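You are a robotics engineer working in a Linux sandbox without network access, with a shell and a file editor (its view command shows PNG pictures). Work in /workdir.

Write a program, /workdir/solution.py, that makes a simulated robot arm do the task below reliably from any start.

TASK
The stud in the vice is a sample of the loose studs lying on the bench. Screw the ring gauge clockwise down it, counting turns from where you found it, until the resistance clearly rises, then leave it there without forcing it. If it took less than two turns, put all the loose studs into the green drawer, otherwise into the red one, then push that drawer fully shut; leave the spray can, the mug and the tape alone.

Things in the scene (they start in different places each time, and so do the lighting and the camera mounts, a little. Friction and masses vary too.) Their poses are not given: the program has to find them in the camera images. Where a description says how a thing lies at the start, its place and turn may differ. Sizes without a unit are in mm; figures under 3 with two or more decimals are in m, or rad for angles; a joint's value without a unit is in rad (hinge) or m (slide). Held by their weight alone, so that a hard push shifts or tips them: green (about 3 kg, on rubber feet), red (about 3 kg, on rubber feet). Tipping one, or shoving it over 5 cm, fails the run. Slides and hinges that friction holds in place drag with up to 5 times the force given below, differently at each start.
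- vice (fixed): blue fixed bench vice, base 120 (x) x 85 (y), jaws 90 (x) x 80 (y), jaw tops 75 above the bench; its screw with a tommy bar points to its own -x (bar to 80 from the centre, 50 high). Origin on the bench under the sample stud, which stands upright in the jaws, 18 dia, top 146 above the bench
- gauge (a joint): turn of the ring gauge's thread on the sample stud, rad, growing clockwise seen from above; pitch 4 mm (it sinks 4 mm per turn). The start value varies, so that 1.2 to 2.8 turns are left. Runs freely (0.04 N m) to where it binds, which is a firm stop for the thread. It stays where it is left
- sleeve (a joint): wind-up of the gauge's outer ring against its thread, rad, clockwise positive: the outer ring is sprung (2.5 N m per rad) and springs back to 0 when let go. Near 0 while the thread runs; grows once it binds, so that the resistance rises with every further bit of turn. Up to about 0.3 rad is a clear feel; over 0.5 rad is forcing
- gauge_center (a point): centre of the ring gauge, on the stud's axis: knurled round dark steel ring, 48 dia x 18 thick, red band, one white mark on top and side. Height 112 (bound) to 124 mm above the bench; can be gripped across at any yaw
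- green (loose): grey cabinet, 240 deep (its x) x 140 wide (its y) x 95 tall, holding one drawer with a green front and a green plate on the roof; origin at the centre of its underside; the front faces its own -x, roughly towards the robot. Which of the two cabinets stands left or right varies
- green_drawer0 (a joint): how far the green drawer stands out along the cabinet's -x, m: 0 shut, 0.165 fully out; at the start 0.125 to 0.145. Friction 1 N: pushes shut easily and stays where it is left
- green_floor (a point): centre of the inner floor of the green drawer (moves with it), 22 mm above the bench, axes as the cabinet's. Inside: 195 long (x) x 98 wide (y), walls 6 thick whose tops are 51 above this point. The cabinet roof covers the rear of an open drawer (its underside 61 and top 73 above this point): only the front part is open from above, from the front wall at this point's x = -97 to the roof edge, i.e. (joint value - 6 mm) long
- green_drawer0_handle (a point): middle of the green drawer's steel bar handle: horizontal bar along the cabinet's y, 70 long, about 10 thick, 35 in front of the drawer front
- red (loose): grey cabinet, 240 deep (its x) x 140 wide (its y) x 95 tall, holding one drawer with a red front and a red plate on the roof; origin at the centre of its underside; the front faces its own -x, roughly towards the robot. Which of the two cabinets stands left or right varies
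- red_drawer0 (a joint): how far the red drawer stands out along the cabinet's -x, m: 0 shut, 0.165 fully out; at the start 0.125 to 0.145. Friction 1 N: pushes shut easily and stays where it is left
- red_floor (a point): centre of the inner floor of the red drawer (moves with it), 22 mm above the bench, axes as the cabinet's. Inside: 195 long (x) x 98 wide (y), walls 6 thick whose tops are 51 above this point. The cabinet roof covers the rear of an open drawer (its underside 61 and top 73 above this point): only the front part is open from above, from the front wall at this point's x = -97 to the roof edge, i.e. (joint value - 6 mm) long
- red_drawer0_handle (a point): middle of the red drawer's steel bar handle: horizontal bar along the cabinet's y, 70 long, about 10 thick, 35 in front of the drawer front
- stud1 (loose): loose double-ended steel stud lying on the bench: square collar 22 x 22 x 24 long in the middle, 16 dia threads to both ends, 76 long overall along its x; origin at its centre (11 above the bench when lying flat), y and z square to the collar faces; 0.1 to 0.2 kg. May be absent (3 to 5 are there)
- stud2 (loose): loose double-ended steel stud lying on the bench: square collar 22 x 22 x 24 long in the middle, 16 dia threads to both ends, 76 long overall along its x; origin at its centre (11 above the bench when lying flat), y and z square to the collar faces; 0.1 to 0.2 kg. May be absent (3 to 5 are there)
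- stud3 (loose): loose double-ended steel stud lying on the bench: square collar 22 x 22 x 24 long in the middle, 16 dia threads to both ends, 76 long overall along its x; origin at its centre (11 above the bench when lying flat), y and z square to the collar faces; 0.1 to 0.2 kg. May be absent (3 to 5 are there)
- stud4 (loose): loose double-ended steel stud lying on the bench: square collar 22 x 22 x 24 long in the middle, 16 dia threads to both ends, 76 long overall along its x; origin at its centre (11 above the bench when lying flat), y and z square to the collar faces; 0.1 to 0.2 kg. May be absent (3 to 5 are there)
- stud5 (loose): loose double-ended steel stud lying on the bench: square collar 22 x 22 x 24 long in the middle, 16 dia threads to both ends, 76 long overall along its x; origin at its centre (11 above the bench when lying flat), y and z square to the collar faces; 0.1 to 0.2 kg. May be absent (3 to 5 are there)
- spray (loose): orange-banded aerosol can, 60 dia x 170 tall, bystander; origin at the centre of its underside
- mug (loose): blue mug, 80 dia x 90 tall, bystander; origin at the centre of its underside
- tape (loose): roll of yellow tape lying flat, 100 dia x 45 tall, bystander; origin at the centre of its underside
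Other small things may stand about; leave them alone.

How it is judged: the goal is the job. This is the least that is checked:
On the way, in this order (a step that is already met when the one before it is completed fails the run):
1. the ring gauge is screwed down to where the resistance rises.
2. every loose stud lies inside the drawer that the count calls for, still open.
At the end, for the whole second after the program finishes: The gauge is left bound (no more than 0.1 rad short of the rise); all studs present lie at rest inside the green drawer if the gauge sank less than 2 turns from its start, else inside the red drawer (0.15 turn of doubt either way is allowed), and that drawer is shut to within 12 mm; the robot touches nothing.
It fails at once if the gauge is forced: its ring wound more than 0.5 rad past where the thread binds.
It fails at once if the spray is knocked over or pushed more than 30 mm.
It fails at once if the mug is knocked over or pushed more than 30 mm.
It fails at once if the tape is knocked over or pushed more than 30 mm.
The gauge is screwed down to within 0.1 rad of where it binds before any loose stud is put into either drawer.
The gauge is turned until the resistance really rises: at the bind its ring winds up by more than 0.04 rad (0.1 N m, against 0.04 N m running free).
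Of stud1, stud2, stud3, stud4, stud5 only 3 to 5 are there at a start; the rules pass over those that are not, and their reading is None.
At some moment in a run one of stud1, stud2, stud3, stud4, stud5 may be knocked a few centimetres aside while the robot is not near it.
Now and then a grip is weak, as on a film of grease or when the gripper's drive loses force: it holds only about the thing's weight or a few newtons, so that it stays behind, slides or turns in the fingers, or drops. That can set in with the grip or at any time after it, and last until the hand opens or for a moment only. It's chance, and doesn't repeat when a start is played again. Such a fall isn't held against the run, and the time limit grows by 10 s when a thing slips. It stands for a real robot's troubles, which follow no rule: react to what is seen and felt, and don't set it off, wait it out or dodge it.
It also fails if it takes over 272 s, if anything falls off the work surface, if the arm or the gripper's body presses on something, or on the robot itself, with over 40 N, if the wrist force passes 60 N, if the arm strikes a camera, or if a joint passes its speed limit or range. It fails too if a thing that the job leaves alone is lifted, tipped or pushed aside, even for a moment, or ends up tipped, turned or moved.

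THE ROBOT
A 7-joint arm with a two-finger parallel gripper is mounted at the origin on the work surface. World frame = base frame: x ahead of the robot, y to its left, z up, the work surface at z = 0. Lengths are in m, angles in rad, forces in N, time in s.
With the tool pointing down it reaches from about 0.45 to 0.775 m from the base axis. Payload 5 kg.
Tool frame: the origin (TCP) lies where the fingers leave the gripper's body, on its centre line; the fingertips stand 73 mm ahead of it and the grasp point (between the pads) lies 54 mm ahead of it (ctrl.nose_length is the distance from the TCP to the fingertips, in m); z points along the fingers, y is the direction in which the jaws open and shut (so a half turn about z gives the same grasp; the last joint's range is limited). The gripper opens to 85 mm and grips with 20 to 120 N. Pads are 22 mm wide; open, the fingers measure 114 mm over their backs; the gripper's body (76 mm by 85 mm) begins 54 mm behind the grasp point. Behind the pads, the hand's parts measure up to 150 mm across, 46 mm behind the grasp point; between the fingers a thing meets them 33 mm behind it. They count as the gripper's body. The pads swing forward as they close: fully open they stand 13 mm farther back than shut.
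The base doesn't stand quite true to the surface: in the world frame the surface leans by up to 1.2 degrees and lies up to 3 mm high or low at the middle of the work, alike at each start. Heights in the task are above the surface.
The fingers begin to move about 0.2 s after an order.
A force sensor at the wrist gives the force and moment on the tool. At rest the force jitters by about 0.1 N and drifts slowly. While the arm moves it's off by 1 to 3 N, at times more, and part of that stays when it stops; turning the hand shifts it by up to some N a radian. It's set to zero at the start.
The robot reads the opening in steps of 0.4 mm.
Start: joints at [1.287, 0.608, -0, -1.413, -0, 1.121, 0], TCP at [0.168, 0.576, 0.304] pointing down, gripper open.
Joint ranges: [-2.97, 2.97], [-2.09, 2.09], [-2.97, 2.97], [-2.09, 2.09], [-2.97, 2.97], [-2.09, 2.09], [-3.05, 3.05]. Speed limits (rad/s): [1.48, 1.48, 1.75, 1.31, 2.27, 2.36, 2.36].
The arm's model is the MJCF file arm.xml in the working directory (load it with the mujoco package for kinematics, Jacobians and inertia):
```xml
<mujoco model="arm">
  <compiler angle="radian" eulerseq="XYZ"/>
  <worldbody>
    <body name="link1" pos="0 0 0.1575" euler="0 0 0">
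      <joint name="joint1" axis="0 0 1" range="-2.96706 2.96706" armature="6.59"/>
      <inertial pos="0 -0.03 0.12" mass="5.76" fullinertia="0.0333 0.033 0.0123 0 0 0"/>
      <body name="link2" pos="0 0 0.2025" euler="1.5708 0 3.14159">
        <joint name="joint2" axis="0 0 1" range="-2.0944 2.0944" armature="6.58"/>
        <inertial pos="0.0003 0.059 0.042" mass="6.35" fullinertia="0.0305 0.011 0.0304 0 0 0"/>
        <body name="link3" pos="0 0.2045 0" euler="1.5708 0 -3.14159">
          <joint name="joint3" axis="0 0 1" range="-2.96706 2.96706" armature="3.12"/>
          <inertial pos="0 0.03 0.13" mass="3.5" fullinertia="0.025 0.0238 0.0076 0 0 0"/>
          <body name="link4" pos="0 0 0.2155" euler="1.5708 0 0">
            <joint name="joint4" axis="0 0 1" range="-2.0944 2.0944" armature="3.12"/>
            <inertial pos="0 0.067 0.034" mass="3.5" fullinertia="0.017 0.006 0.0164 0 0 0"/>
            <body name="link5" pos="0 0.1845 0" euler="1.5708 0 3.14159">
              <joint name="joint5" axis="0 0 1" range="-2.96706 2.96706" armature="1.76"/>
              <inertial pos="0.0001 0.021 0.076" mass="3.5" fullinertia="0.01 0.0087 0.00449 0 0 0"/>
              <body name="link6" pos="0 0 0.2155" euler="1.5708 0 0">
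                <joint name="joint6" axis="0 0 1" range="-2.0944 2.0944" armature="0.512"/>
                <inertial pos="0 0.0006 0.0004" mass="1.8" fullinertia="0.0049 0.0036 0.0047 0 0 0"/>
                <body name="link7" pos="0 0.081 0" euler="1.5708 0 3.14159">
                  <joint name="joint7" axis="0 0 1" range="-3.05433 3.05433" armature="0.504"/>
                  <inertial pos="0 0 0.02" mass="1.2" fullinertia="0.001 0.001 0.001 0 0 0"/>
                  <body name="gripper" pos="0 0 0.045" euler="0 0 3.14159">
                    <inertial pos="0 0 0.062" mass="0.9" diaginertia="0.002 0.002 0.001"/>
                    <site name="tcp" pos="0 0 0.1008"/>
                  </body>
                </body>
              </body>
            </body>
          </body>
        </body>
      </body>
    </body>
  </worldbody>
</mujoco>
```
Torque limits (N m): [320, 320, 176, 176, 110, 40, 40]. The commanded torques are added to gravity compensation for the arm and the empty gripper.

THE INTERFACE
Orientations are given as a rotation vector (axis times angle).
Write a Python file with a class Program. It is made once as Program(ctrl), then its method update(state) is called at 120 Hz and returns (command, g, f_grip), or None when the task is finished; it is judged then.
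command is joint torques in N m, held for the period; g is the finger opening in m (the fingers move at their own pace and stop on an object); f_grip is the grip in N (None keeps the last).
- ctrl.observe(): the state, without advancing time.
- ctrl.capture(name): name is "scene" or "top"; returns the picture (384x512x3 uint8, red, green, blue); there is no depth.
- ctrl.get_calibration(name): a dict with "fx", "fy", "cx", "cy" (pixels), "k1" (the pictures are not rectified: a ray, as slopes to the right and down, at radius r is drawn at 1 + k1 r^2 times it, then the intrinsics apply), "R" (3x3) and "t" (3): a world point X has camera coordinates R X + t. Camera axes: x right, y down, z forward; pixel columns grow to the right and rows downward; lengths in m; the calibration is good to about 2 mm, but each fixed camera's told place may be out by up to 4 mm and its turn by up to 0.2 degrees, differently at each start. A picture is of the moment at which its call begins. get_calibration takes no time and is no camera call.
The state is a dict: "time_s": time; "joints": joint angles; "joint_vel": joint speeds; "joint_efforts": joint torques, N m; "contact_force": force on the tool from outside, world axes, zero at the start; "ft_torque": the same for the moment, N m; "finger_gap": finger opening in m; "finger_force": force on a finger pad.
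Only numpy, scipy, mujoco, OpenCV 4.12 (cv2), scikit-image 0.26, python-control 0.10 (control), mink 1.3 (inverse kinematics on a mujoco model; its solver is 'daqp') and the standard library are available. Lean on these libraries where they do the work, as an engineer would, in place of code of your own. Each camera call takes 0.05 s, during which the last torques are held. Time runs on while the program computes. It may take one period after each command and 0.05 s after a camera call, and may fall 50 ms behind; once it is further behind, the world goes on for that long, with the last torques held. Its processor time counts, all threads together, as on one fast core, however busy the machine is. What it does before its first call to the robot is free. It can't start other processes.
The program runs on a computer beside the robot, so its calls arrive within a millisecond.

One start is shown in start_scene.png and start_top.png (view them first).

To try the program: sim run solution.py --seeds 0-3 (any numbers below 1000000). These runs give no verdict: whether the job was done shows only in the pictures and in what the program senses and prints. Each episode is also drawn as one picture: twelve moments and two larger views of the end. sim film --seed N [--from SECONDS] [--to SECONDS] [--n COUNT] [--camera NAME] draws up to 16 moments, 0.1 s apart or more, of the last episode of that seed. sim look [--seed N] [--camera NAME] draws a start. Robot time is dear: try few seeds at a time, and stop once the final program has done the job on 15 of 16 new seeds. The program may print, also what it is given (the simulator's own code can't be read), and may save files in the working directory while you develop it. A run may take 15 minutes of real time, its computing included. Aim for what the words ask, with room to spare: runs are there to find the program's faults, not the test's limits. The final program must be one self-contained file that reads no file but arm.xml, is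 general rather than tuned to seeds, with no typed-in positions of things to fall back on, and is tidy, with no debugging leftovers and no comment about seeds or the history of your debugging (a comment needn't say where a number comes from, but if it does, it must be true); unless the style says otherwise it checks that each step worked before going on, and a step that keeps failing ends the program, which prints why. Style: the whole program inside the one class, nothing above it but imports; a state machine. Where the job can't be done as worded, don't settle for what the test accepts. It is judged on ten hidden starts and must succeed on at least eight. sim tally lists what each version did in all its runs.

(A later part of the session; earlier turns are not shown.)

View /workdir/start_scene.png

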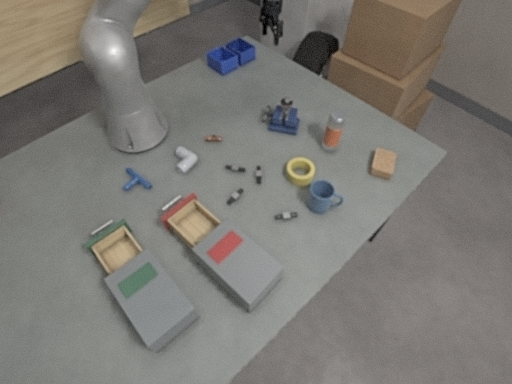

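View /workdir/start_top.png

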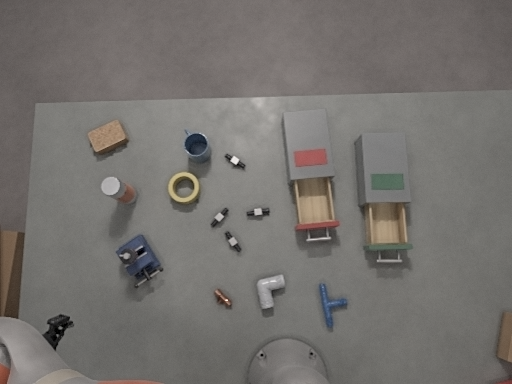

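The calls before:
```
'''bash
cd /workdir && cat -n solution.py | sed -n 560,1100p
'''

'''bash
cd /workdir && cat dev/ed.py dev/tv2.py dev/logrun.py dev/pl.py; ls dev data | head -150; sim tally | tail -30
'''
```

```text
   560	        poses, clouds = [], []
   561	        for height in np.arange(lowest, 0.1, 0.002):
   562	            for roll in np.radians([0, 6, -6, 12, -12, 18, -18, 24, -24]):
   563	                pose = np.r_[xy, self.bench_z(xy) + height + self.COLLAR / 2, yaw, roll]
   564	                axes = self.orientation(pose)
   565	                pose[:3] -= axes @ self.held
   566	                poses.append(pose)
   567	                clouds.append(hand @ axes.T + pose[:3])
   568	        fits = self.room(np.array(clouds), prisms) > 0.0025
   569	        return min(zip(poses, fits), key=lambda p: (not p[1], p[0][2] + 0.02 * abs(p[0][4])))[0]
   570	
   571	    def detour(self, start, end):
   572	        """Way points that lead round the front of the other drawer if it is in the way."""
   573	        other = "red" if self.colour == "green" else "green"
   574	        frame = self.cabinets[other]
   575	        here, there = (self.rot2(-frame[2]) @ (xy - frame[:2]) for xy in (start, end))
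   576	        if here[1] * there[1] > 0 or min(abs(here[1]), abs(there[1])) < 0.07:
   577	            return []
   578	        front = -frame[3] - self.PANEL - 0.065
   579	        return [self.cabinet_point(other, front, side * 0.09) for side in np.sign([here[1], there[1]])]
   580	
   581	    # ------------------------------------------------------------------ motion
   582	
   583	    def sense(self, state):
   584	        self.state = state
   585	        self.data.qpos[:] = state["joints"]
   586	        self.data.qvel[:] = self.v_ref
   587	        mujoco.mj_forward(self.model, self.data)
   588	        self.axes = self.data.site_xmat[0].reshape(3, 3).copy()
   589	        self.tip = self.data.site_xpos[0] + self.nose * self.axes[:, 2]
   590	        self.force += 0.5 * (state["contact_force"] - self.force)
   591	        self.twist += 0.5 * (state["ft_torque"][2] - self.twist)
   592	
   593	    def torques(self):
   594	        """Stiff joint servo, or, while the gauge is held, a hand that is stiff only in its turn."""
   595	        if self.coasting:
   596	            return self.steady
   597	        model, data = self.model, self.data
   598	        error, rate_error = self.q_ref - self.state["joints"], self.v_ref - self.state["joint_vel"]
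   599	        inertia = np.zeros((7, 7))
   600	        mujoco.mj_fullM(model, data, inertia)
   601	        w = self.BANDWIDTH
   602	        if self.soft:
   603	            jacobian = np.zeros((6, 7))
   604	            mujoco.mj_jac(model, data, jacobian[:3], jacobian[3:], self.tip - 0.02 * self.axes[:, 2],
   605	                          model.site_bodyid[0])
   606	            spring = jacobian.T @ np.diag([250, 250, 1000, 40, 40, 300]) @ jacobian
   607	            spring[2, 2] += 300
   608	            damper = jacobian.T @ np.diag([60, 60, 150, 4, 4, 18]) @ jacobian + 3 * inertia
   609	            damper[2, 2] += 30
   610	            feedback = spring @ error + damper @ rate_error
   611	        else:
   612	            self.integral = np.clip(self.integral + inertia @ error * w ** 3 / 8 * self.DT, -6, 6)
   613	            feedback = inertia @ (w * w * error + 1.6 * w * rate_error) + self.integral
   614	            self.steady += 0.05 * (self.integral - self.steady)
   615	        moving = data.qfrc_bias.copy()
   616	        data.qvel[:] = 0
   617	        mujoco.mj_forward(model, data)
   618	        return inertia @ self.a_ref + moving - data.qfrc_bias + feedback
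   619	
   620	    @staticmethod
   621	    def lean(pose):
   622	        """How far the hand's top must lean outwards (or inwards, if negative) to reach a pose."""
   623	        x, y, z, yaw, roll = pose
   624	        hand, shoulder = 0.3, 0.36                  # from wrist to fingertips; the shoulder's height
   625	        spans = np.array([0.428, 0.795])            # usable range from shoulder to wrist
   626	        wrist = np.hypot(x + hand * np.sin(roll) * np.sin(yaw), y - hand * np.sin(roll) * np.cos(yaw))
   627	        reach = np.sqrt(spans ** 2 - min(z + hand - shoulder, 0.3) ** 2)
   628	        return np.arcsin(np.clip((np.clip(wrist, *reach) - wrist) / hand, -0.7, 0.7))
   629	
   630	    def orientation(self, pose):
   631	        tangent = np.array([-pose[1], pose[0], 0]) / np.hypot(*pose[:2])
   632	        upright = Rotation.from_euler("ZX", [pose[3], np.pi + pose[4]])
   633	        return (Rotation.from_rotvec(self.lean(pose) * tangent) * upright).as_matrix()
   634	
   635	    def backed_off(self, pose, distance):
   636	        return pose - distance * np.r_[self.orientation(pose)[:, 2], 0, 0]
   637	
   638	    def solve(self, pose, guess):
   639	        """Joint angles for a hand pose, near a guess."""
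   640	        axes = self.orientation(pose)
   641	        self.tool_task.set_target(mink.SE3.from_rotation_and_translation(
   642	            mink.SO3.from_matrix(axes), pose[:3] - self.nose * axes[:, 2]))
   643	        self.ik.update(guess)
   644	        for _ in range(25):
   645	            step = mink.solve_ik(self.ik, [self.tool_task, self.posture_task], 1.0, "daqp", damping=1e-6)
   646	            self.ik.integrate_inplace(step, 1.0)
   647	            if np.abs(step).max() < 2e-3:
   648	                break
   649	        if np.linalg.norm(self.tool_task.compute_error(self.ik)[:3]) > 0.003:
   650	            raise RuntimeError(f"the place {pose[:3].round(3)} is out of reach")
   651	        return self.ik.q
   652	
   653	    def pose_of(self, q):
   654	        """The hand pose at joint angles that lie near the present pose but for the wrist's turn."""
   655	        self.ik.update(q)
   656	        tool = self.ik.get_transform_frame_to_world("tcp", "site").as_matrix()
   657	        tip = tool[:3, 3] + self.nose * tool[:3, 2]
   658	        rough = self.yaw_for_wrist(tip[:2], q[6])
   659	        return np.r_[tip, rough + self.wrap(np.arctan2(tool[1, 0], tool[0, 0]) - rough), self.pose[4]]
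   660	
   661	    def hold_here(self):
   662	        self.q_ref = np.array(self.state["joints"])
   663	        self.pose = self.pose_of(self.q_ref)
   664	
   665	    @staticmethod
   666	    def yaw_for_wrist(xy, wrist):
   667	        """The yaw of the upright hand at xy when the last joint stands at `wrist`."""
   668	        return np.arctan2(xy[1], xy[0]) - wrist
   669	
   670	    def nearest_yaw(self, xy, yaw):
   671	        """Of the two yaws that give the same grasp, the one nearer the wrist's middle."""
   672	        middle = self.yaw_for_wrist(xy, 0)
   673	        return middle + self.wrap(yaw - middle, np.pi)
   674	
   675	    def pressed(self, limit):
   676	        """A guard that fires when the force on the hand has changed by `limit` from now."""
   677	        zero = self.force.copy()
   678	        return lambda: np.linalg.norm(self.force - zero) > limit
   679	
   680	    def wait(self, seconds):
   681	        for _ in range(round(seconds / self.DT)):
   682	            yield
   683	
   684	    def think(self, work, *args):
   685	        """Do slow work. The last torques are held meanwhile, so they must be the steady ones."""
   686	        self.coasting = True
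   687	        yield
   688	        result = work(*args)
   689	        yield
   690	        self.coasting = False
   691	        self.q_ref = np.array(self.state["joints"])
   692	        return result
   693	
   694	    def follow(self, joints, times, ramp, guard):
   695	        """Run through timed joint angles, smoothed over `ramp`; True if the guard stopped it."""
   696	        window = np.hanning(round(ramp / self.DT) + 2)
   697	        ticks = np.arange(-len(window), times[-1] / self.DT + len(window)) * self.DT
   698	        path = np.array([np.convolve(np.interp(ticks, times, angles), window / window.sum(), "valid")
   699	                         for angles in np.transpose(joints)]).T
   700	        speeds = np.gradient(path, self.DT, axis=0)
   701	        for self.q_ref, self.v_ref, self.a_ref in zip(path, speeds, np.gradient(speeds, self.DT, axis=0)):
   702	            yield
   703	            if guard is not None and guard():
   704	                yield from self.brake()
   705	                return True
   706	        self.v_ref, self.a_ref = np.zeros(7), np.zeros(7)
   707	        return False
   708	
   709	    def brake(self):
   710	        ticks = 1 + int(np.max(np.abs(self.v_ref) / [5, 5, 5, 5, 10, 10, 20]) / self.DT)
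   711	        self.a_ref = -self.v_ref / (ticks * self.DT)
   712	        for _ in range(ticks):
   713	            self.v_ref = self.v_ref + self.a_ref * self.DT
   714	            self.q_ref = self.q_ref + self.v_ref * self.DT
   715	            yield
   716	        self.v_ref, self.a_ref = np.zeros(7), np.zeros(7)
   717	
   718	    def move(self, *targets, speed=0.1, guard=None, ramp=0.4):
   719	        """Move along straight lines through hand poses; True if the guard stopped the move."""
   720	        poses, joints, times = [self.pose], [self.q_ref], [0.0]
   721	        for start, end in zip((self.pose,) + targets, targets):
   722	            count = int(np.max(np.abs(end - start) / [0.025, 0.025, 0.025, 0.4, 0.15])) + 1
   723	            for pose in np.linspace(start, end, count + 1)[1:]:
   724	                q, step = self.solve(pose, joints[-1]), pose[:3] - poses[-1][:3]
   725	                times.append(times[-1] + max(np.linalg.norm(step) / speed, abs(step[2]) / 0.2, 1e-3,
   726	                                             np.max(np.abs(q - joints[-1]) / (0.72 * self.SPEED_LIMITS))))
   727	                poses.append(pose)
   728	                joints.append(q)
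   729	                if len(poses) % 4 == 0:
   730	                    yield
   731	        stopped = yield from self.follow(joints, times, ramp, guard)
   732	        self.pose = self.pose_of(self.q_ref) if stopped else targets[-1].copy()
   733	        return stopped
   734	
   735	    def travel(self, target, via=(), guard=None):
   736	        """Go up, across above everything near the way, and down to a pose."""
   737	        corners = np.array([self.pose[:2], *via, target[:2]])
   738	        way = np.vstack([np.linspace(a, b, 25) for a, b in zip(corners, corners[1:])])
   739	        # Swing round the base where the straight line would pass too close to it.
   740	        radius = np.linalg.norm(way, axis=1, keepdims=True)
   741	        if not len(via):
   742	            way *= np.maximum(radius, min(radius[0, 0], radius[-1, 0])) / radius
   743	        tallest = max([p[6] for p in self.fixtures() if self.plan_distance(way, p).min() < 0.09] + [0.05])
   744	        z = max(self.bench_z(way).max() + tallest + 0.035, min(self.pose[2], target[2]))
   745	        share = np.r_[0, np.cumsum(np.linalg.norm(np.diff(way, axis=0), axis=1) + 1e-9)]
   746	        share /= share[-1]
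   747	        across = np.c_[way, np.interp(share, [0, 1], [max(z, self.pose[2]), max(z, target[2])]),
   748	                       self.pose[3:] + share[:, None] * (target - self.pose)[3:]]
   749	        keep = np.arange(len(way)) % 25 % 3 == 0
   750	        return (yield from self.move(*across[keep], target, speed=0.45, guard=guard, ramp=0.5))
   751	
   752	    def park(self):
   753	        """Swing to the right, out of the top camera's view of the work."""
   754	        xy = 0.52 * self.rot2(-1.05)[:, 0]
   755	        yield from self.travel(np.r_[xy, 0.22, self.yaw_for_wrist(xy, 0), 0])
   756	
   757	    def set_gap(self, gap):
   758	        self.gap = gap
   759	        for _ in range(round(2.5 / self.DT)):
   760	            if abs(self.state["finger_gap"] - gap) < 0.001:
   761	                break
   762	            yield
   763	        yield from self.wait(0.1)
   764	
   765	    def close(self, grip):
   766	        """Close the fingers until they stand still; returns the opening."""
   767	        self.gap, self.grip = 0.0, grip
   768	        gaps = []
   769	        while len(gaps) < 55 or (np.ptp(gaps[-20:]) > 0.0005 and len(gaps) < 300):
   770	            gaps.append(self.state["finger_gap"])
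   771	            yield
   772	        return gaps[-1]
   773	
   774	    # ------------------------------------------------------------------ pictures
   775	
   776	    @staticmethod
   777	    def rot2(a):
   778	        return np.array([[np.cos(a), -np.sin(a)], [np.sin(a), np.cos(a)]])
   779	
   780	    def bench_z(self, xy):
   781	        """World height of the bench under xy."""
   782	        return self.plane[0] + (np.asarray(xy) - self.MIDDLE) @ self.plane[1:]
   783	
   784	    def sample(self, xy, height, image=None):
   785	        """Colours in the top picture of the points xy, lying `height` above the bench."""
   786	        cal = self.cal
   787	        z = self.bench_z(xy) + height
   788	        cam = np.concatenate([xy - self.shift, z[..., None]], -1) @ cal["R"].T + cal["t"]
   789	        ray = cam[..., :2] / cam[..., 2:]
   790	        ray *= 1 + cal["k1"] * (ray ** 2).sum(-1, keepdims=True)
   791	        pix = (ray * [cal["fx"], cal["fy"]] + [cal["cx"], cal["cy"]]).astype(np.float32)
   792	        image = self.image if image is None else image
   793	        out = cv2.remap(image, pix.reshape(-1, pix.shape[-2], 2), None, cv2.INTER_LINEAR,
   794	                        borderMode=cv2.BORDER_REPLICATE)
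   795	        return out.reshape(xy.shape[:-1] + (3,))
   796	
   797	    def photograph(self):
   798	        """Average a few top pictures, with colours scaled so that the bench is (1, 1, 1)."""
   799	        yield from self.wait(0.5)
   800	        frames = yield from self.think(lambda: [self.ctrl.capture("top") for _ in range(3)])
   801	        yield from self.wait(0.2)
   802	        self.image = np.mean(frames, axis=0, dtype=np.float32)
   803	        self.image /= np.median(self.sample(self.grid[::8, ::8], 0.0), axis=(0, 1))
   804	
   805	    @staticmethod
   806	    def tint(rgb, colour):
   807	        """How strongly each pixel shows the colour; 0 or less for grey."""
   808	        r, g, b = np.moveaxis(rgb, -1, 0)
   809	        if colour == "red":
   810	            return np.minimum(r - g, r - 2 * g + b)
   811	        if colour == "green":
   812	            return np.minimum(g - r, 2 * (g - b))
   813	        if colour == "yellow":
   814	            return np.minimum(r, g) - b
   815	        return np.minimum(b - r, 2 * (b - g))
   816	
   817	    def find_plate(self, colour):
   818	        """Centre and direction of the short side of a roof's coloured plate, or None."""
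   819	        tint = self.tint(self.sample(self.grid, self.ROOF), colour)
   820	        labels, _ = ndimage.label(tint > 0.04)
   821	        best, least_misfit = None, 0.02
   822	        for number, box in enumerate(ndimage.find_objects(labels), 1):
   823	            inside = labels[box] == number
   824	            if inside.sum() < 400:
   825	                continue
   826	            xy = self.grid[box][inside & (tint[box] > 0.4 * np.percentile(tint[box][inside], 70))]
< truncated lines 268-291 >
...+ pose[:2], 0.002 * edges[:, 3:] @ turn
   851	        a, b = self.sample(np.stack([xy + step, xy - step]), edges[:, 2])
   852	        return np.sqrt(np.linalg.norm(a - b, axis=1) + 0.02).mean()
   853	
   854	    @staticmethod
   855	    def maximise(score, guess, steps):
   856	        simplex = np.vstack([guess, guess + np.diag(steps)])
   857	        fit = optimize.minimize(lambda p: -score(p), guess, method="Nelder-Mead", options=dict(
   858	            initial_simplex=simplex, xatol=2e-4, fatol=1e-3, maxfev=200))
   859	        return fit.x, -fit.fun
   860	
   861	    def find_cabinet(self, colour):
   862	        """(x, y, yaw, how far out the drawer stands); the origin is mid roof front edge."""
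   863	        plate = self.find_plate(colour)
   864	        if plate is None:
   865	            return None
   866	        centre, inwards = plate
   867	        inwards = inwards * np.sign(inwards @ centre)
   868	        yaw = np.arctan2(inwards[1], inwards[0])
   869	        origin = centre - self.PLATE_BACK * inwards
   870	        outs = np.arange(0.0, 0.17, 0.001)
   871	        strip = np.stack(np.broadcast_arrays(-outs[:, None] - self.PANEL / 2,
   872	                                             np.linspace(-0.05, 0.05, 21)), -1)
   873	        tint = self.tint(self.sample(strip @ self.rot2(yaw).T + origin, self.PANEL_TOP), colour)
   874	        profile = ndimage.uniform_filter1d(np.clip(tint, 0, None).mean(1), 15, mode="nearest")
   875	        if profile.max() < 0.03:
   876	            return None
   877	        plate_edges = self.outline(self.PLATE_BACK - 0.025, self.PLATE_BACK + 0.025, 0.05, self.ROOF)
   878	        body = np.vstack([plate_edges, plate_edges, self.outline(0, 0.224, 0.07, self.ROOF)])
   879	        front = self.outline(-self.PANEL, 0, 0.066, self.PANEL_TOP)
   880	        front = np.vstack([front, front])
   881	
   882	        def score(p):
   883	            return self.edge_strength(np.vstack([body, front - [p[3], 0, 0, 0, 0]]), p)
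   884	
   885	        guess = np.r_[origin, yaw, outs[profile.argmax()]]
   886	        return self.maximise(score, guess, [0.001, 0.001, 0.01, 0.002])[0]
   887	
   888	    def ring_mean(self, values, inner, outer):
   889	        """Mean of a grid of values over a ring round each cell."""
   890	        radius = np.hypot(*np.mgrid[-28:29, -28:29]) * self.CELL
   891	        kernel = ((radius >= inner) & (radius <= outer)).astype(np.float32)
   892	        return cv2.filter2D(values, -1, kernel / kernel.sum())
   893	
   894	    def find_vice(self):
   895	        """(x, y, yaw) of the vice: a dark grey disc round a bright stud, among blue jaws."""
   896	        level = self.sample(self.grid, self.RING_TOP)
   897	        blue = self.tint(level, "blue")
   898	        jaws = self.ring_mean(np.clip(blue, 0, 0.3), 0.028, 0.040)
   899	        stud = self.ring_mean(self.sample(self.grid, self.STUD_TOP).mean(-1), 0, 0.006)
   900	        disc = self.ring_mean(level.mean(-1), 0.015, 0.021)
   901	        score = (jaws - 2 * self.ring_mean(np.abs(blue), 0, 0.021)
   902	                 + 0.5 * np.clip(stud - disc, -0.5, 0.5)) * (jaws > 0.06)
   903	        if score.max() < 0.15:
   904	            return None
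   905	        ring = np.vstack([self.circle(0.024, self.RING_TOP, 48), self.circle(0.009, self.STUD_TOP, 24)])
   906	        guess = self.grid.reshape(-1, 2)[score.argmax()]
   907	        xy = self.maximise(lambda p: self.edge_strength(ring, np.r_[p, 0]), guess, [0.001] * 2)[0]
   908	        bar = [(x, y, 0.05, 1, 0) for x in (-0.077, -0.083) for y in np.linspace(-0.04, 0.04, 17)]
   909	        body = np.vstack([self.outline(-0.045, 0.045, 0.04, 0.075),
   910	                          self.outline(-0.06, 0.06, 0.0425, 0.012), bar])
   911	        yaws = np.arange(-np.pi, np.pi, 0.04)
   912	        return np.r_[xy, max(yaws, key=lambda a: self.edge_strength(body, np.r_[xy, a]))]
   913	
   914	    def find_fixtures(self):
   915	        """Find all but the studs; False if the vice or a cabinet is not seen."""
   916	        self.vice = self.find_vice()
   917	        self.cabinets = {colour: self.find_cabinet(colour) for colour in ("green", "red")}
   918	        if self.vice is None or any(c is None for c in self.cabinets.values()):
   919	            return False
   920	        self.bystanders = self.find_bystanders()
   921	        return True
   922	
   923	    def update_cabinets(self):
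   924	        """Measure both cabinets again; False if the chosen one is not seen."""
   925	        seen = {colour: self.find_cabinet(colour) for colour in self.cabinets}
   926	        self.cabinets.update({colour: c for colour, c in seen.items() if c is not None})
   927	        return seen[self.colour] is not None
   928	
   929	    def find_bystanders(self):
   930	        """The spray can, the tape, the mug and its handle, as prisms."""
   931	        taken = [(*c[:3], 0.23, 0.07, 0, 0) for c in self.cabinets.values()]
   932	        free = ~self.footprint(taken + [(*self.vice, 0.06, 0.0425, 0, 0)], 0.03)
   933	        free &= np.linalg.norm(self.grid, axis=-1) > 0.35
   934	
   935	        def peak(score):
   936	            return self.grid.reshape(-1, 2)[(score * free).argmax()]
   937	
   938	        def fit_rim(guess, radius, height):
   939	            rim = self.circle(radius, height, 48)
   940	            starts = guess + np.mgrid[-0.012:0.013:0.003, -0.012:0.013:0.003].reshape(2, -1).T
   941	            return max(starts, key=lambda xy: self.edge_strength(rim, np.r_[xy, 0]))
   942	
   943	        yellow = self.tint(self.sample(self.grid, 0.045), "yellow")
   944	        tape = peak(self.ring_mean(yellow, 0.038, 0.048) - self.ring_mean(yellow, 0, 0.025))
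   945	        # The camera sees the near side of the can's band, about a radius short of its axis.
   946	        band = peak(self.ring_mean(self.tint(self.sample(self.grid, 0.075), "red"), 0, 0.016))
   947	        away = band - self.camera[:2]
   948	        spray = fit_rim(band + 0.024 * away / np.linalg.norm(away), 0.03, 0.17)
   949	        mug = peak(self.ring_mean(self.tint(self.sample(self.grid, 0.06), "blue"), 0, 0.04))
   950	        mug = fit_rim(mug, 0.04, 0.09)
   951	        # The handle is the direction that is bluer than its neighbours just outside the rim.
   952	        angles = np.radians(np.arange(0, 360, 3))
   953	        rays = mug + np.linspace(0.052, 0.066, 5)[:, None, None] * np.c_[np.cos(angles), np.sin(angles)]
   954	        blue = ndimage.gaussian_filter1d(self.tint(self.sample(rays, 0.06), "blue"), 1.0, mode="wrap")
   955	        handle = angles[np.median(2 * blue - np.roll(blue, 8, 1) - np.roll(blue, -8, 1), axis=0).argmax()]
   956	        return [(*spray, 0, 0, 0, 0.032, 0.17), (*tape, 0, 0, 0, 0.052, 0.045),
   957	                (*mug, 0, 0, 0, 0.043, 0.09),
   958	                (*(mug + 0.055 * self.rot2(handle)[:, 0]), handle, 0.012, 0.002, 0.009, 0.08)]
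   959	
   960	    def footprint(self, prisms, margin):
   961	        """The grid cells within `margin` of the prisms."""
   962	        coarse = self.grid[::2, ::2]
   963	        near = np.zeros(coarse.shape[:2], bool)
   964	        for prism in prisms:
   965	            near |= self.plan_distance(coarse, prism) < margin
   966	        return near.repeat(2, 0).repeat(2, 1)[:self.grid.shape[0], :self.grid.shape[1]]
   967	
   968	    def find_loose_studs(self):
   969	        """(x, y, yaw, height of the surface under it) of each stud outside the chosen drawer.
   970	
   971	        The roofs and the other drawer are searched when a stud is missing. A spot where the fingers
   972	        have twice closed on nothing only looks like a stud.
   973	        """
   974	        roofs = [(*self.cabinet_point(k, 0.112, 0), c[2], 0.112, 0.07, 0, 0)
   975	                 for k, c in self.cabinets.items()]
   976	        drawers = {k: (*self.cabinet_point(k, -c[3] / 2, 0), c[2], c[3] / 2, 0.055, 0, 0)
   977	                   for k, c in self.cabinets.items()}
   978	        towards_hand = self.tip + [0, 0, 0.06] - self.camera
   979	        behind_hand = self.camera - towards_hand * self.camera[2] / towards_hand[2]
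   980	        hidden = [(*behind_hand[:2], 0, 0, 0, 0.14, 0), *self.fixtures()[:2], *roofs, *drawers.values()]
   981	        hidden += [(*a, 0, 0, 0, 0.004, 0) for i, a in enumerate(self.empty_spots)
   982	                   for b in self.empty_spots[:i] if np.linalg.norm(a - b) < 0.01]
   983	        bench = ~self.footprint(hidden, 0.006)
   984	        bench &= np.abs(np.linalg.norm(self.grid, axis=-1) - 0.565) < 0.245
   985	        studs = self.find_studs(0.0, bench)
   986	        if len(studs) + len(self.stowed) + (self.outcome == "released") < self.total:
   987	            others = [drawer for k, drawer in drawers.items() if k != self.colour]
   988	            studs += self.find_studs(self.ROOF, self.footprint(roofs, -0.008))
   989	            studs += self.find_studs(self.FLOOR, self.footprint(others, -0.012))
   990	        return studs
   991	
   992	    def find_clutter(self):
   993	        """Places of coloured or shiny spots on the bench that belong to nothing known."""
   994	        view = self.sample(self.grid, 0.01)
   995	        light = np.clip(100 * view.mean(-1), 0, 255).astype(np.uint8)
   996	        shiny = light > 1.3 * np.maximum(cv2.medianBlur(light, 51), 90)
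   997	        known = self.fixtures() + [p for stud in self.studs for p in self.stud_prisms(stud)]
   998	        odd = (shiny | (np.ptp(view, axis=-1) > 0.2)) & ~self.footprint(known, 0.012)
   999	        return self.grid[::3, ::3][ndimage.maximum_filter(odd, 3)[::3, ::3]]
  1000	
  1001	    def drawer_differs(self, older):
  1002	        """Whether the chosen drawer's inside has changed since an older picture."""
  1003	        frame = self.cabinets[self.colour]
  1004	        inside = np.moveaxis(np.mgrid[0.01:0.115:self.CELL, -0.045:0.045:self.CELL], 0, -1) - (frame[3], 0)
  1005	        xy = inside @ self.rot2(frame[2]).T + frame[:2]
  1006	        now, then = (self.sample(xy, self.FLOOR + 0.015, image) + 0.05 for image in (self.image, older))
  1007	        return (np.abs(np.log(now / then)).max(-1) > 0.22).sum() * self.CELL ** 2 > 2e-4
  1008	
  1009	    def stud_parts(self, pose, floor):
  1010	        """Mean colours of a stud's thread, collar, side ground and end ground, in each quadrant."""
  1011	        xy = self.stud_probes @ self.rot2(pose[2]).T + pose[:2]
  1012	        return self.sample(xy, floor + self.stud_heights).mean(2)
  1013	
  1014	    def stud_fit(self, pose, floor):
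  1015	        """High when the threads lie on dark, and the collar's outline on edges."""
  1016	        thread, collar, side, end = np.log(self.stud_parts(pose, floor).max(2) + 0.05).mean(1)
  1017	        edges = self.edge_strength(self.collar_edges + [0, 0, floor, 0, 0], pose)
  1018	        return 0.4 * collar + 0.4 * side + 0.2 * end - thread + edges
  1019	
  1020	    def find_studs(self, floor, region):
  1021	        """(x, y, yaw, floor) of the studs that lie at height `floor` in the grid cells `region`."""
  1022	        rows, cols = np.nonzero(region)
  1023	        box = np.s_[max(rows.min() - 24, 0):rows.max() + 25, max(cols.min() - 24, 0):cols.max() + 25]
  1024	        grid = self.grid[box]
  1025	        light = np.log(self.sample(grid, floor + 0.015).max(-1) + 0.05)
  1026	        match = np.stack([cv2.filter2D(light, -1, kernel) for kernel in self.stud_kernels])
  1027	        best = match.max(0)
  1028	        peaks = (best == ndimage.maximum_filter(best, 7)) & (best > 0.25) & region[box]
  1029	        tinge = 0.25 if floor else 0.06     # the threads take on the colour of a plate or of wood
  1030	        least_likeness = 1.3 - 0.07 * self.failures.get("finding a stud", 0)
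  1031	        found = []
  1032	        for i, j in sorted(np.argwhere(peaks), key=lambda ij: -best[tuple(ij)])[:25]:
  1033	            pose = np.r_[grid[i, j], match[:, i, j].argmax() * np.pi / len(match)]
  1034	            if np.ptp(self.stud_parts(pose, floor)[0].mean(0)) > tinge + 0.05:
  1035	                continue
  1036	            pose, fit = self.maximise(lambda p: self.stud_fit(p, floor), pose, [0.001, 0.001, 0.06])
  1037	            parts = self.stud_parts(pose, floor)
  1038	            thread, collar = np.log(parts[:2].max(2) + 0.05)
  1039	            # Unlike a handle bar or an edge, a collar is evenly bright in all four quadrants.
  1040	            likeness = fit + (collar - thread).min() - 0.5 * np.ptp(collar)
  1041	            dark_steel = np.ptp(parts[0], axis=1).max() < tinge and parts[0].mean() < 0.95
  1042	            if likeness > least_likeness and dark_steel:
  1043	                found.append((np.r_[pose, floor], fit - 0.8))
  1044	        return self.without_overlaps(found[:12])
  1045	
  1046	    def without_overlaps(self, found):
  1047	        """The best-scoring set of studs that don't overlap (two neighbours' threads mimic a third)."""
  1048	        along = np.linspace(-0.03, 0.03, 13)[:, None]
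  1049	        axes = [pose[:2] + along * self.rot2(pose[2])[:, 0] for pose, _ in found]
  1050	        sets = [[]]
  1051	        for i, axis in enumerate(axes):
  1052	            sets += [s + [i] for s in sets if all(cdist(axis, axes[j]).min() > 0.012 for j in s)]
  1053	        return [found[i][0] for i in max(sets, key=lambda s: sum(found[i][1] for i in s))]
  1054	
  1055	    def make_stud_model(self):
  1056	        """Sample points of a stud's parts, and one matched filter for each 10 degrees of yaw."""
  1057	        def patch(x0, x1, y0, y1):
  1058	            return np.mgrid[x0:x1:6j, y0:y1:3j].reshape(2, -1).T / 1000
  1059	        parts = patch(15, 36, 0, 6), patch(2, 9, 2, 8), patch(15, 36, 11, 16), patch(41, 46, 0, 6)
  1060	        quadrants = np.array([(1, 1), (1, -1), (-1, 1), (-1, -1)])
  1061	        self.stud_probes = np.array(parts)[:, None] * quadrants[:, None]
  1062	        self.stud_heights = np.array([0.013, self.COLLAR, 0.010, 0.010])[:, None, None]
  1063	        self.collar_edges = self.outline(-0.012, 0.012, 0.011, self.COLLAR, spacing=0.002)
  1064	        cells = np.moveaxis(np.mgrid[-24:25, -24:25], 0, -1) * self.CELL
  1065	        self.stud_kernels = []
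  1066	        for yaw in np.arange(18) * np.pi / 18:
  1067	            x, y = np.moveaxis(np.abs(cells @ self.rot2(yaw)), -1, 0)
  1068	            dark = (x > 0.013) & (x < 0.038) & (y < 0.0075)
  1069	            collar = (x < 0.011) & (y < 0.010)
  1070	            ground = (x > 0.013) & (x < 0.046) & (y < 0.016) & ((x > 0.040) | (y > 0.010))
  1071	            kernel = 0.4 * collar / collar.sum() + 0.6 * ground / ground.sum() - dark / dark.sum()
  1072	            self.stud_kernels.append(kernel.astype(np.float32))
  1073	
  1074	    @staticmethod
  1075	    def wrap(angle, period=2 * np.pi):
  1076	        return (angle + period / 2) % period - period / 2
```

```text
def edit(*pairs):
    s=open('/workdir/solution.py').read()
    for a,b in pairs:
        assert s.count(a)==1,(s.count(a),a)
        s=s.replace(a,b)
    open('/workdir/solution.py','w').write(s)
from u import *
import sys,time,os
os.chdir('/workdir');sys.path.insert(0,'.')
from solution import Program
class C:
    nose_length=.0726
    def __init__(s,d): s.d=d;s.i=0
    def observe(s): return s.d['st']
    def get_calibration(s,k): return s.d['cal'][k]
    def capture(s,k): s.i+=1; return s.d[k][s.i%4]
def mk(s):
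    im,cal,d=load(s);p=Program(C(d))
    for _ in p.survey(): pass
    return p
if __name__=='__main__':
  for s in range(60):
    p=mk(s); t=time.process_time();cl=p.find_clutter();t1=time.process_time()
    pl=[p.plan_grasp(x,cl) for x in p.studs];t2=time.process_time()
    print(s,len(p.studs),len(p.bystanders),[round(c[3]*1e3) for c in p.cabinets.values()],round(t1-t,2),round(t2-t1,2),[(round(x['room']*1e3),x['gap'],round(np.degrees(x['pose'][4]))) for x in pl])
  print(p.pose,p.yaw_for_wrist(p.pose[:2],0))
import numpy as np,pickle,time
ns={}
exec(open('/workdir/solution.py').read(),ns)
class Program(ns['Program']):
    def __init__(s,c):
        s.L=[];s.P=[];super().__init__(c)
    def photograph(s):
        yield from super().photograph()
        s.P.append(dict(t=s.state['time_s'],im=s.image.astype(np.float16),plane=s.plane.copy(),shift=s.shift.copy()))
    def update(s,st):
        r=super().update(st)
        s.L.append(dict(st,name=s.running.__name__,q_ref=s.q_ref,tip=s.tip,soft=s.soft,g=s.gap,tau=r[0] if r else np.zeros(7),I=s.integral))
        if r is None:
            n='/workdir/data/log_%d.pkl'%time.time_ns()
            pickle.dump(dict(L={k:np.array([l[k] for l in s.L]) for k in s.L[0]},P=s.P,cal=s.cal,touches=s.touches,cab=s.cabinets,vice=s.vice),open(n,'wb'))
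            print(n,'plane',s.plane.round(4),'shift',s.shift.round(4),np.round(s.touches,4).tolist())
        return r
import pickle,sys,glob,numpy as np,cv2
def ld(f=None): return pickle.load(open(f or sorted(glob.glob('/workdir/data/log_*'))[-1],'rb'))
def plot(L,rows,t0,t1,name='p'):
    t=L['time_s'];m=(t>=t0)&(t<=t1);W,H=1800,220;out=[]
    cols=[(0,0,255),(0,160,0),(255,0,0),(0,160,200),(200,0,200),(200,200,0),(0,0,0)]
    for lab,y in rows:
        y=np.array(y,float)[m].reshape(m.sum(),-1);im=np.full((H,W,3),255,np.uint8);lo,hi=y.min(),y.max()+1e-9
        for s in np.arange(np.ceil(t0),t1,max(1,int((t1-t0)/20))):
            x=int((s-t0)/(t1-t0)*W);im[:,x]=220;cv2.putText(im,'%d'%s,(x,H-3),0,.4,(0,0,0))
        if lo<0<hi: im[int((hi)/(hi-lo)*(H-20))+10]=180
        for k in range(y.shape[1]): cv2.polylines(im,[np.c_[(t[m]-t0)/(t1-t0)*W,(hi-y[:,k])/(hi-lo)*(H-20)+10].astype(np.int32)],False,cols[k])
        cv2.putText(im,'%s [%.4g, %.4g]'%(lab,lo,hi),(5,15),0,.55,(0,0,0),2);im[-1]=0;out.append(im)
    cv2.imwrite('/workdir/pics/%s.png'%name,np.vstack(out))
def std(L,t0,t1,name='p'):
    plot(L,[('F',L['contact_force']),('Mz',L['ft_torque'][:,2]),('qerr',L['q_ref']-L['joints']),('gap',np.c_[L['finger_gap'],L['g']]),('ff',L['finger_force']),('tipz',L['tip'][:,2]),('I',L['I'])],t0,t1,name)
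data:
cands.pk
log_1799226150068539053.pkl
old
s0.pkl
s1.pkl
s10.pkl
s11.pkl
s12.pkl
s13.pkl
s14.pkl
s15.pkl
s16.pkl
s17.pkl
s18.pkl
s19.pkl
s2.pkl
s20.pkl
s2010.pkl
s2013.pkl
s2014.pkl
s21.pkl
s22.pkl
s23.pkl
s24.pkl
s25.pkl
s26.pkl
s27.pkl
s28.pkl
s29.pkl
s3.pkl
s30.pkl
s31.pkl
s32.pkl
s33.pkl
s34.pkl
s35.pkl
s36.pkl
s37.pkl
s38.pkl
s39.pkl
s4.pkl
s40.pkl
s41.pkl
s42.pkl
s43.pkl
s44.pkl
s45.pkl
s46.pkl
s47.pkl
s48.pkl
s49.pkl
s5.pkl
s50.pkl
s51.pkl
s52.pkl
s53.pkl
s54.pkl
s55.pkl
s56.pkl
s57.pkl
s58.pkl
s59.pkl
s6.pkl
s7.pkl
s8.pkl
s9.pkl

dev:
ed.py
f1.txt
f2.txt
force.py
grab.py
head.py
logrun.py
peek.py
pl.py
shots.py
t3.py
tk.py
tm.py
tm2.py
tm3.py
tm4.py
tm5.py
tr.py
tv.py
tv2.py
u.py
v5.py
vis.py
vis2.py
version 1, dev/grab.py: 63 runs, on seeds 0-59,2010,2013-2014; peak wrist force 0 N, highest fall 0 mm, largest shift of a thing to be left alone 0 mm
version 2, dev/logrun.py: 13 runs, on seeds 0,3,7,14-15,20,22,33,46,1001; peak wrist force 32 N, highest fall 12 mm, largest shift of a thing to be left alone 0 mm
version 3, dev/force.py: 2 runs, on seeds 8,10; peak wrist force 13 N, highest fall 58 mm, largest shift of a thing to be left alone 0 mm
version 4, solution.py: 4 runs, on seeds 1000-1003; peak wrist force 18 N, highest fall 37 mm, largest shift of a thing to be left alone 0 mm
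version 5, solution.py as it stands: 16 runs, on seeds 2000-2015; peak wrist force 14 N, highest fall 13 mm, largest shift of a thing to be left alone 5 mm
version 6, dev/peek.py: 1 runs, on seeds 2014; peak wrist force 5 N, highest fall 0 mm, largest shift of a thing to be left alone 0 mm
```

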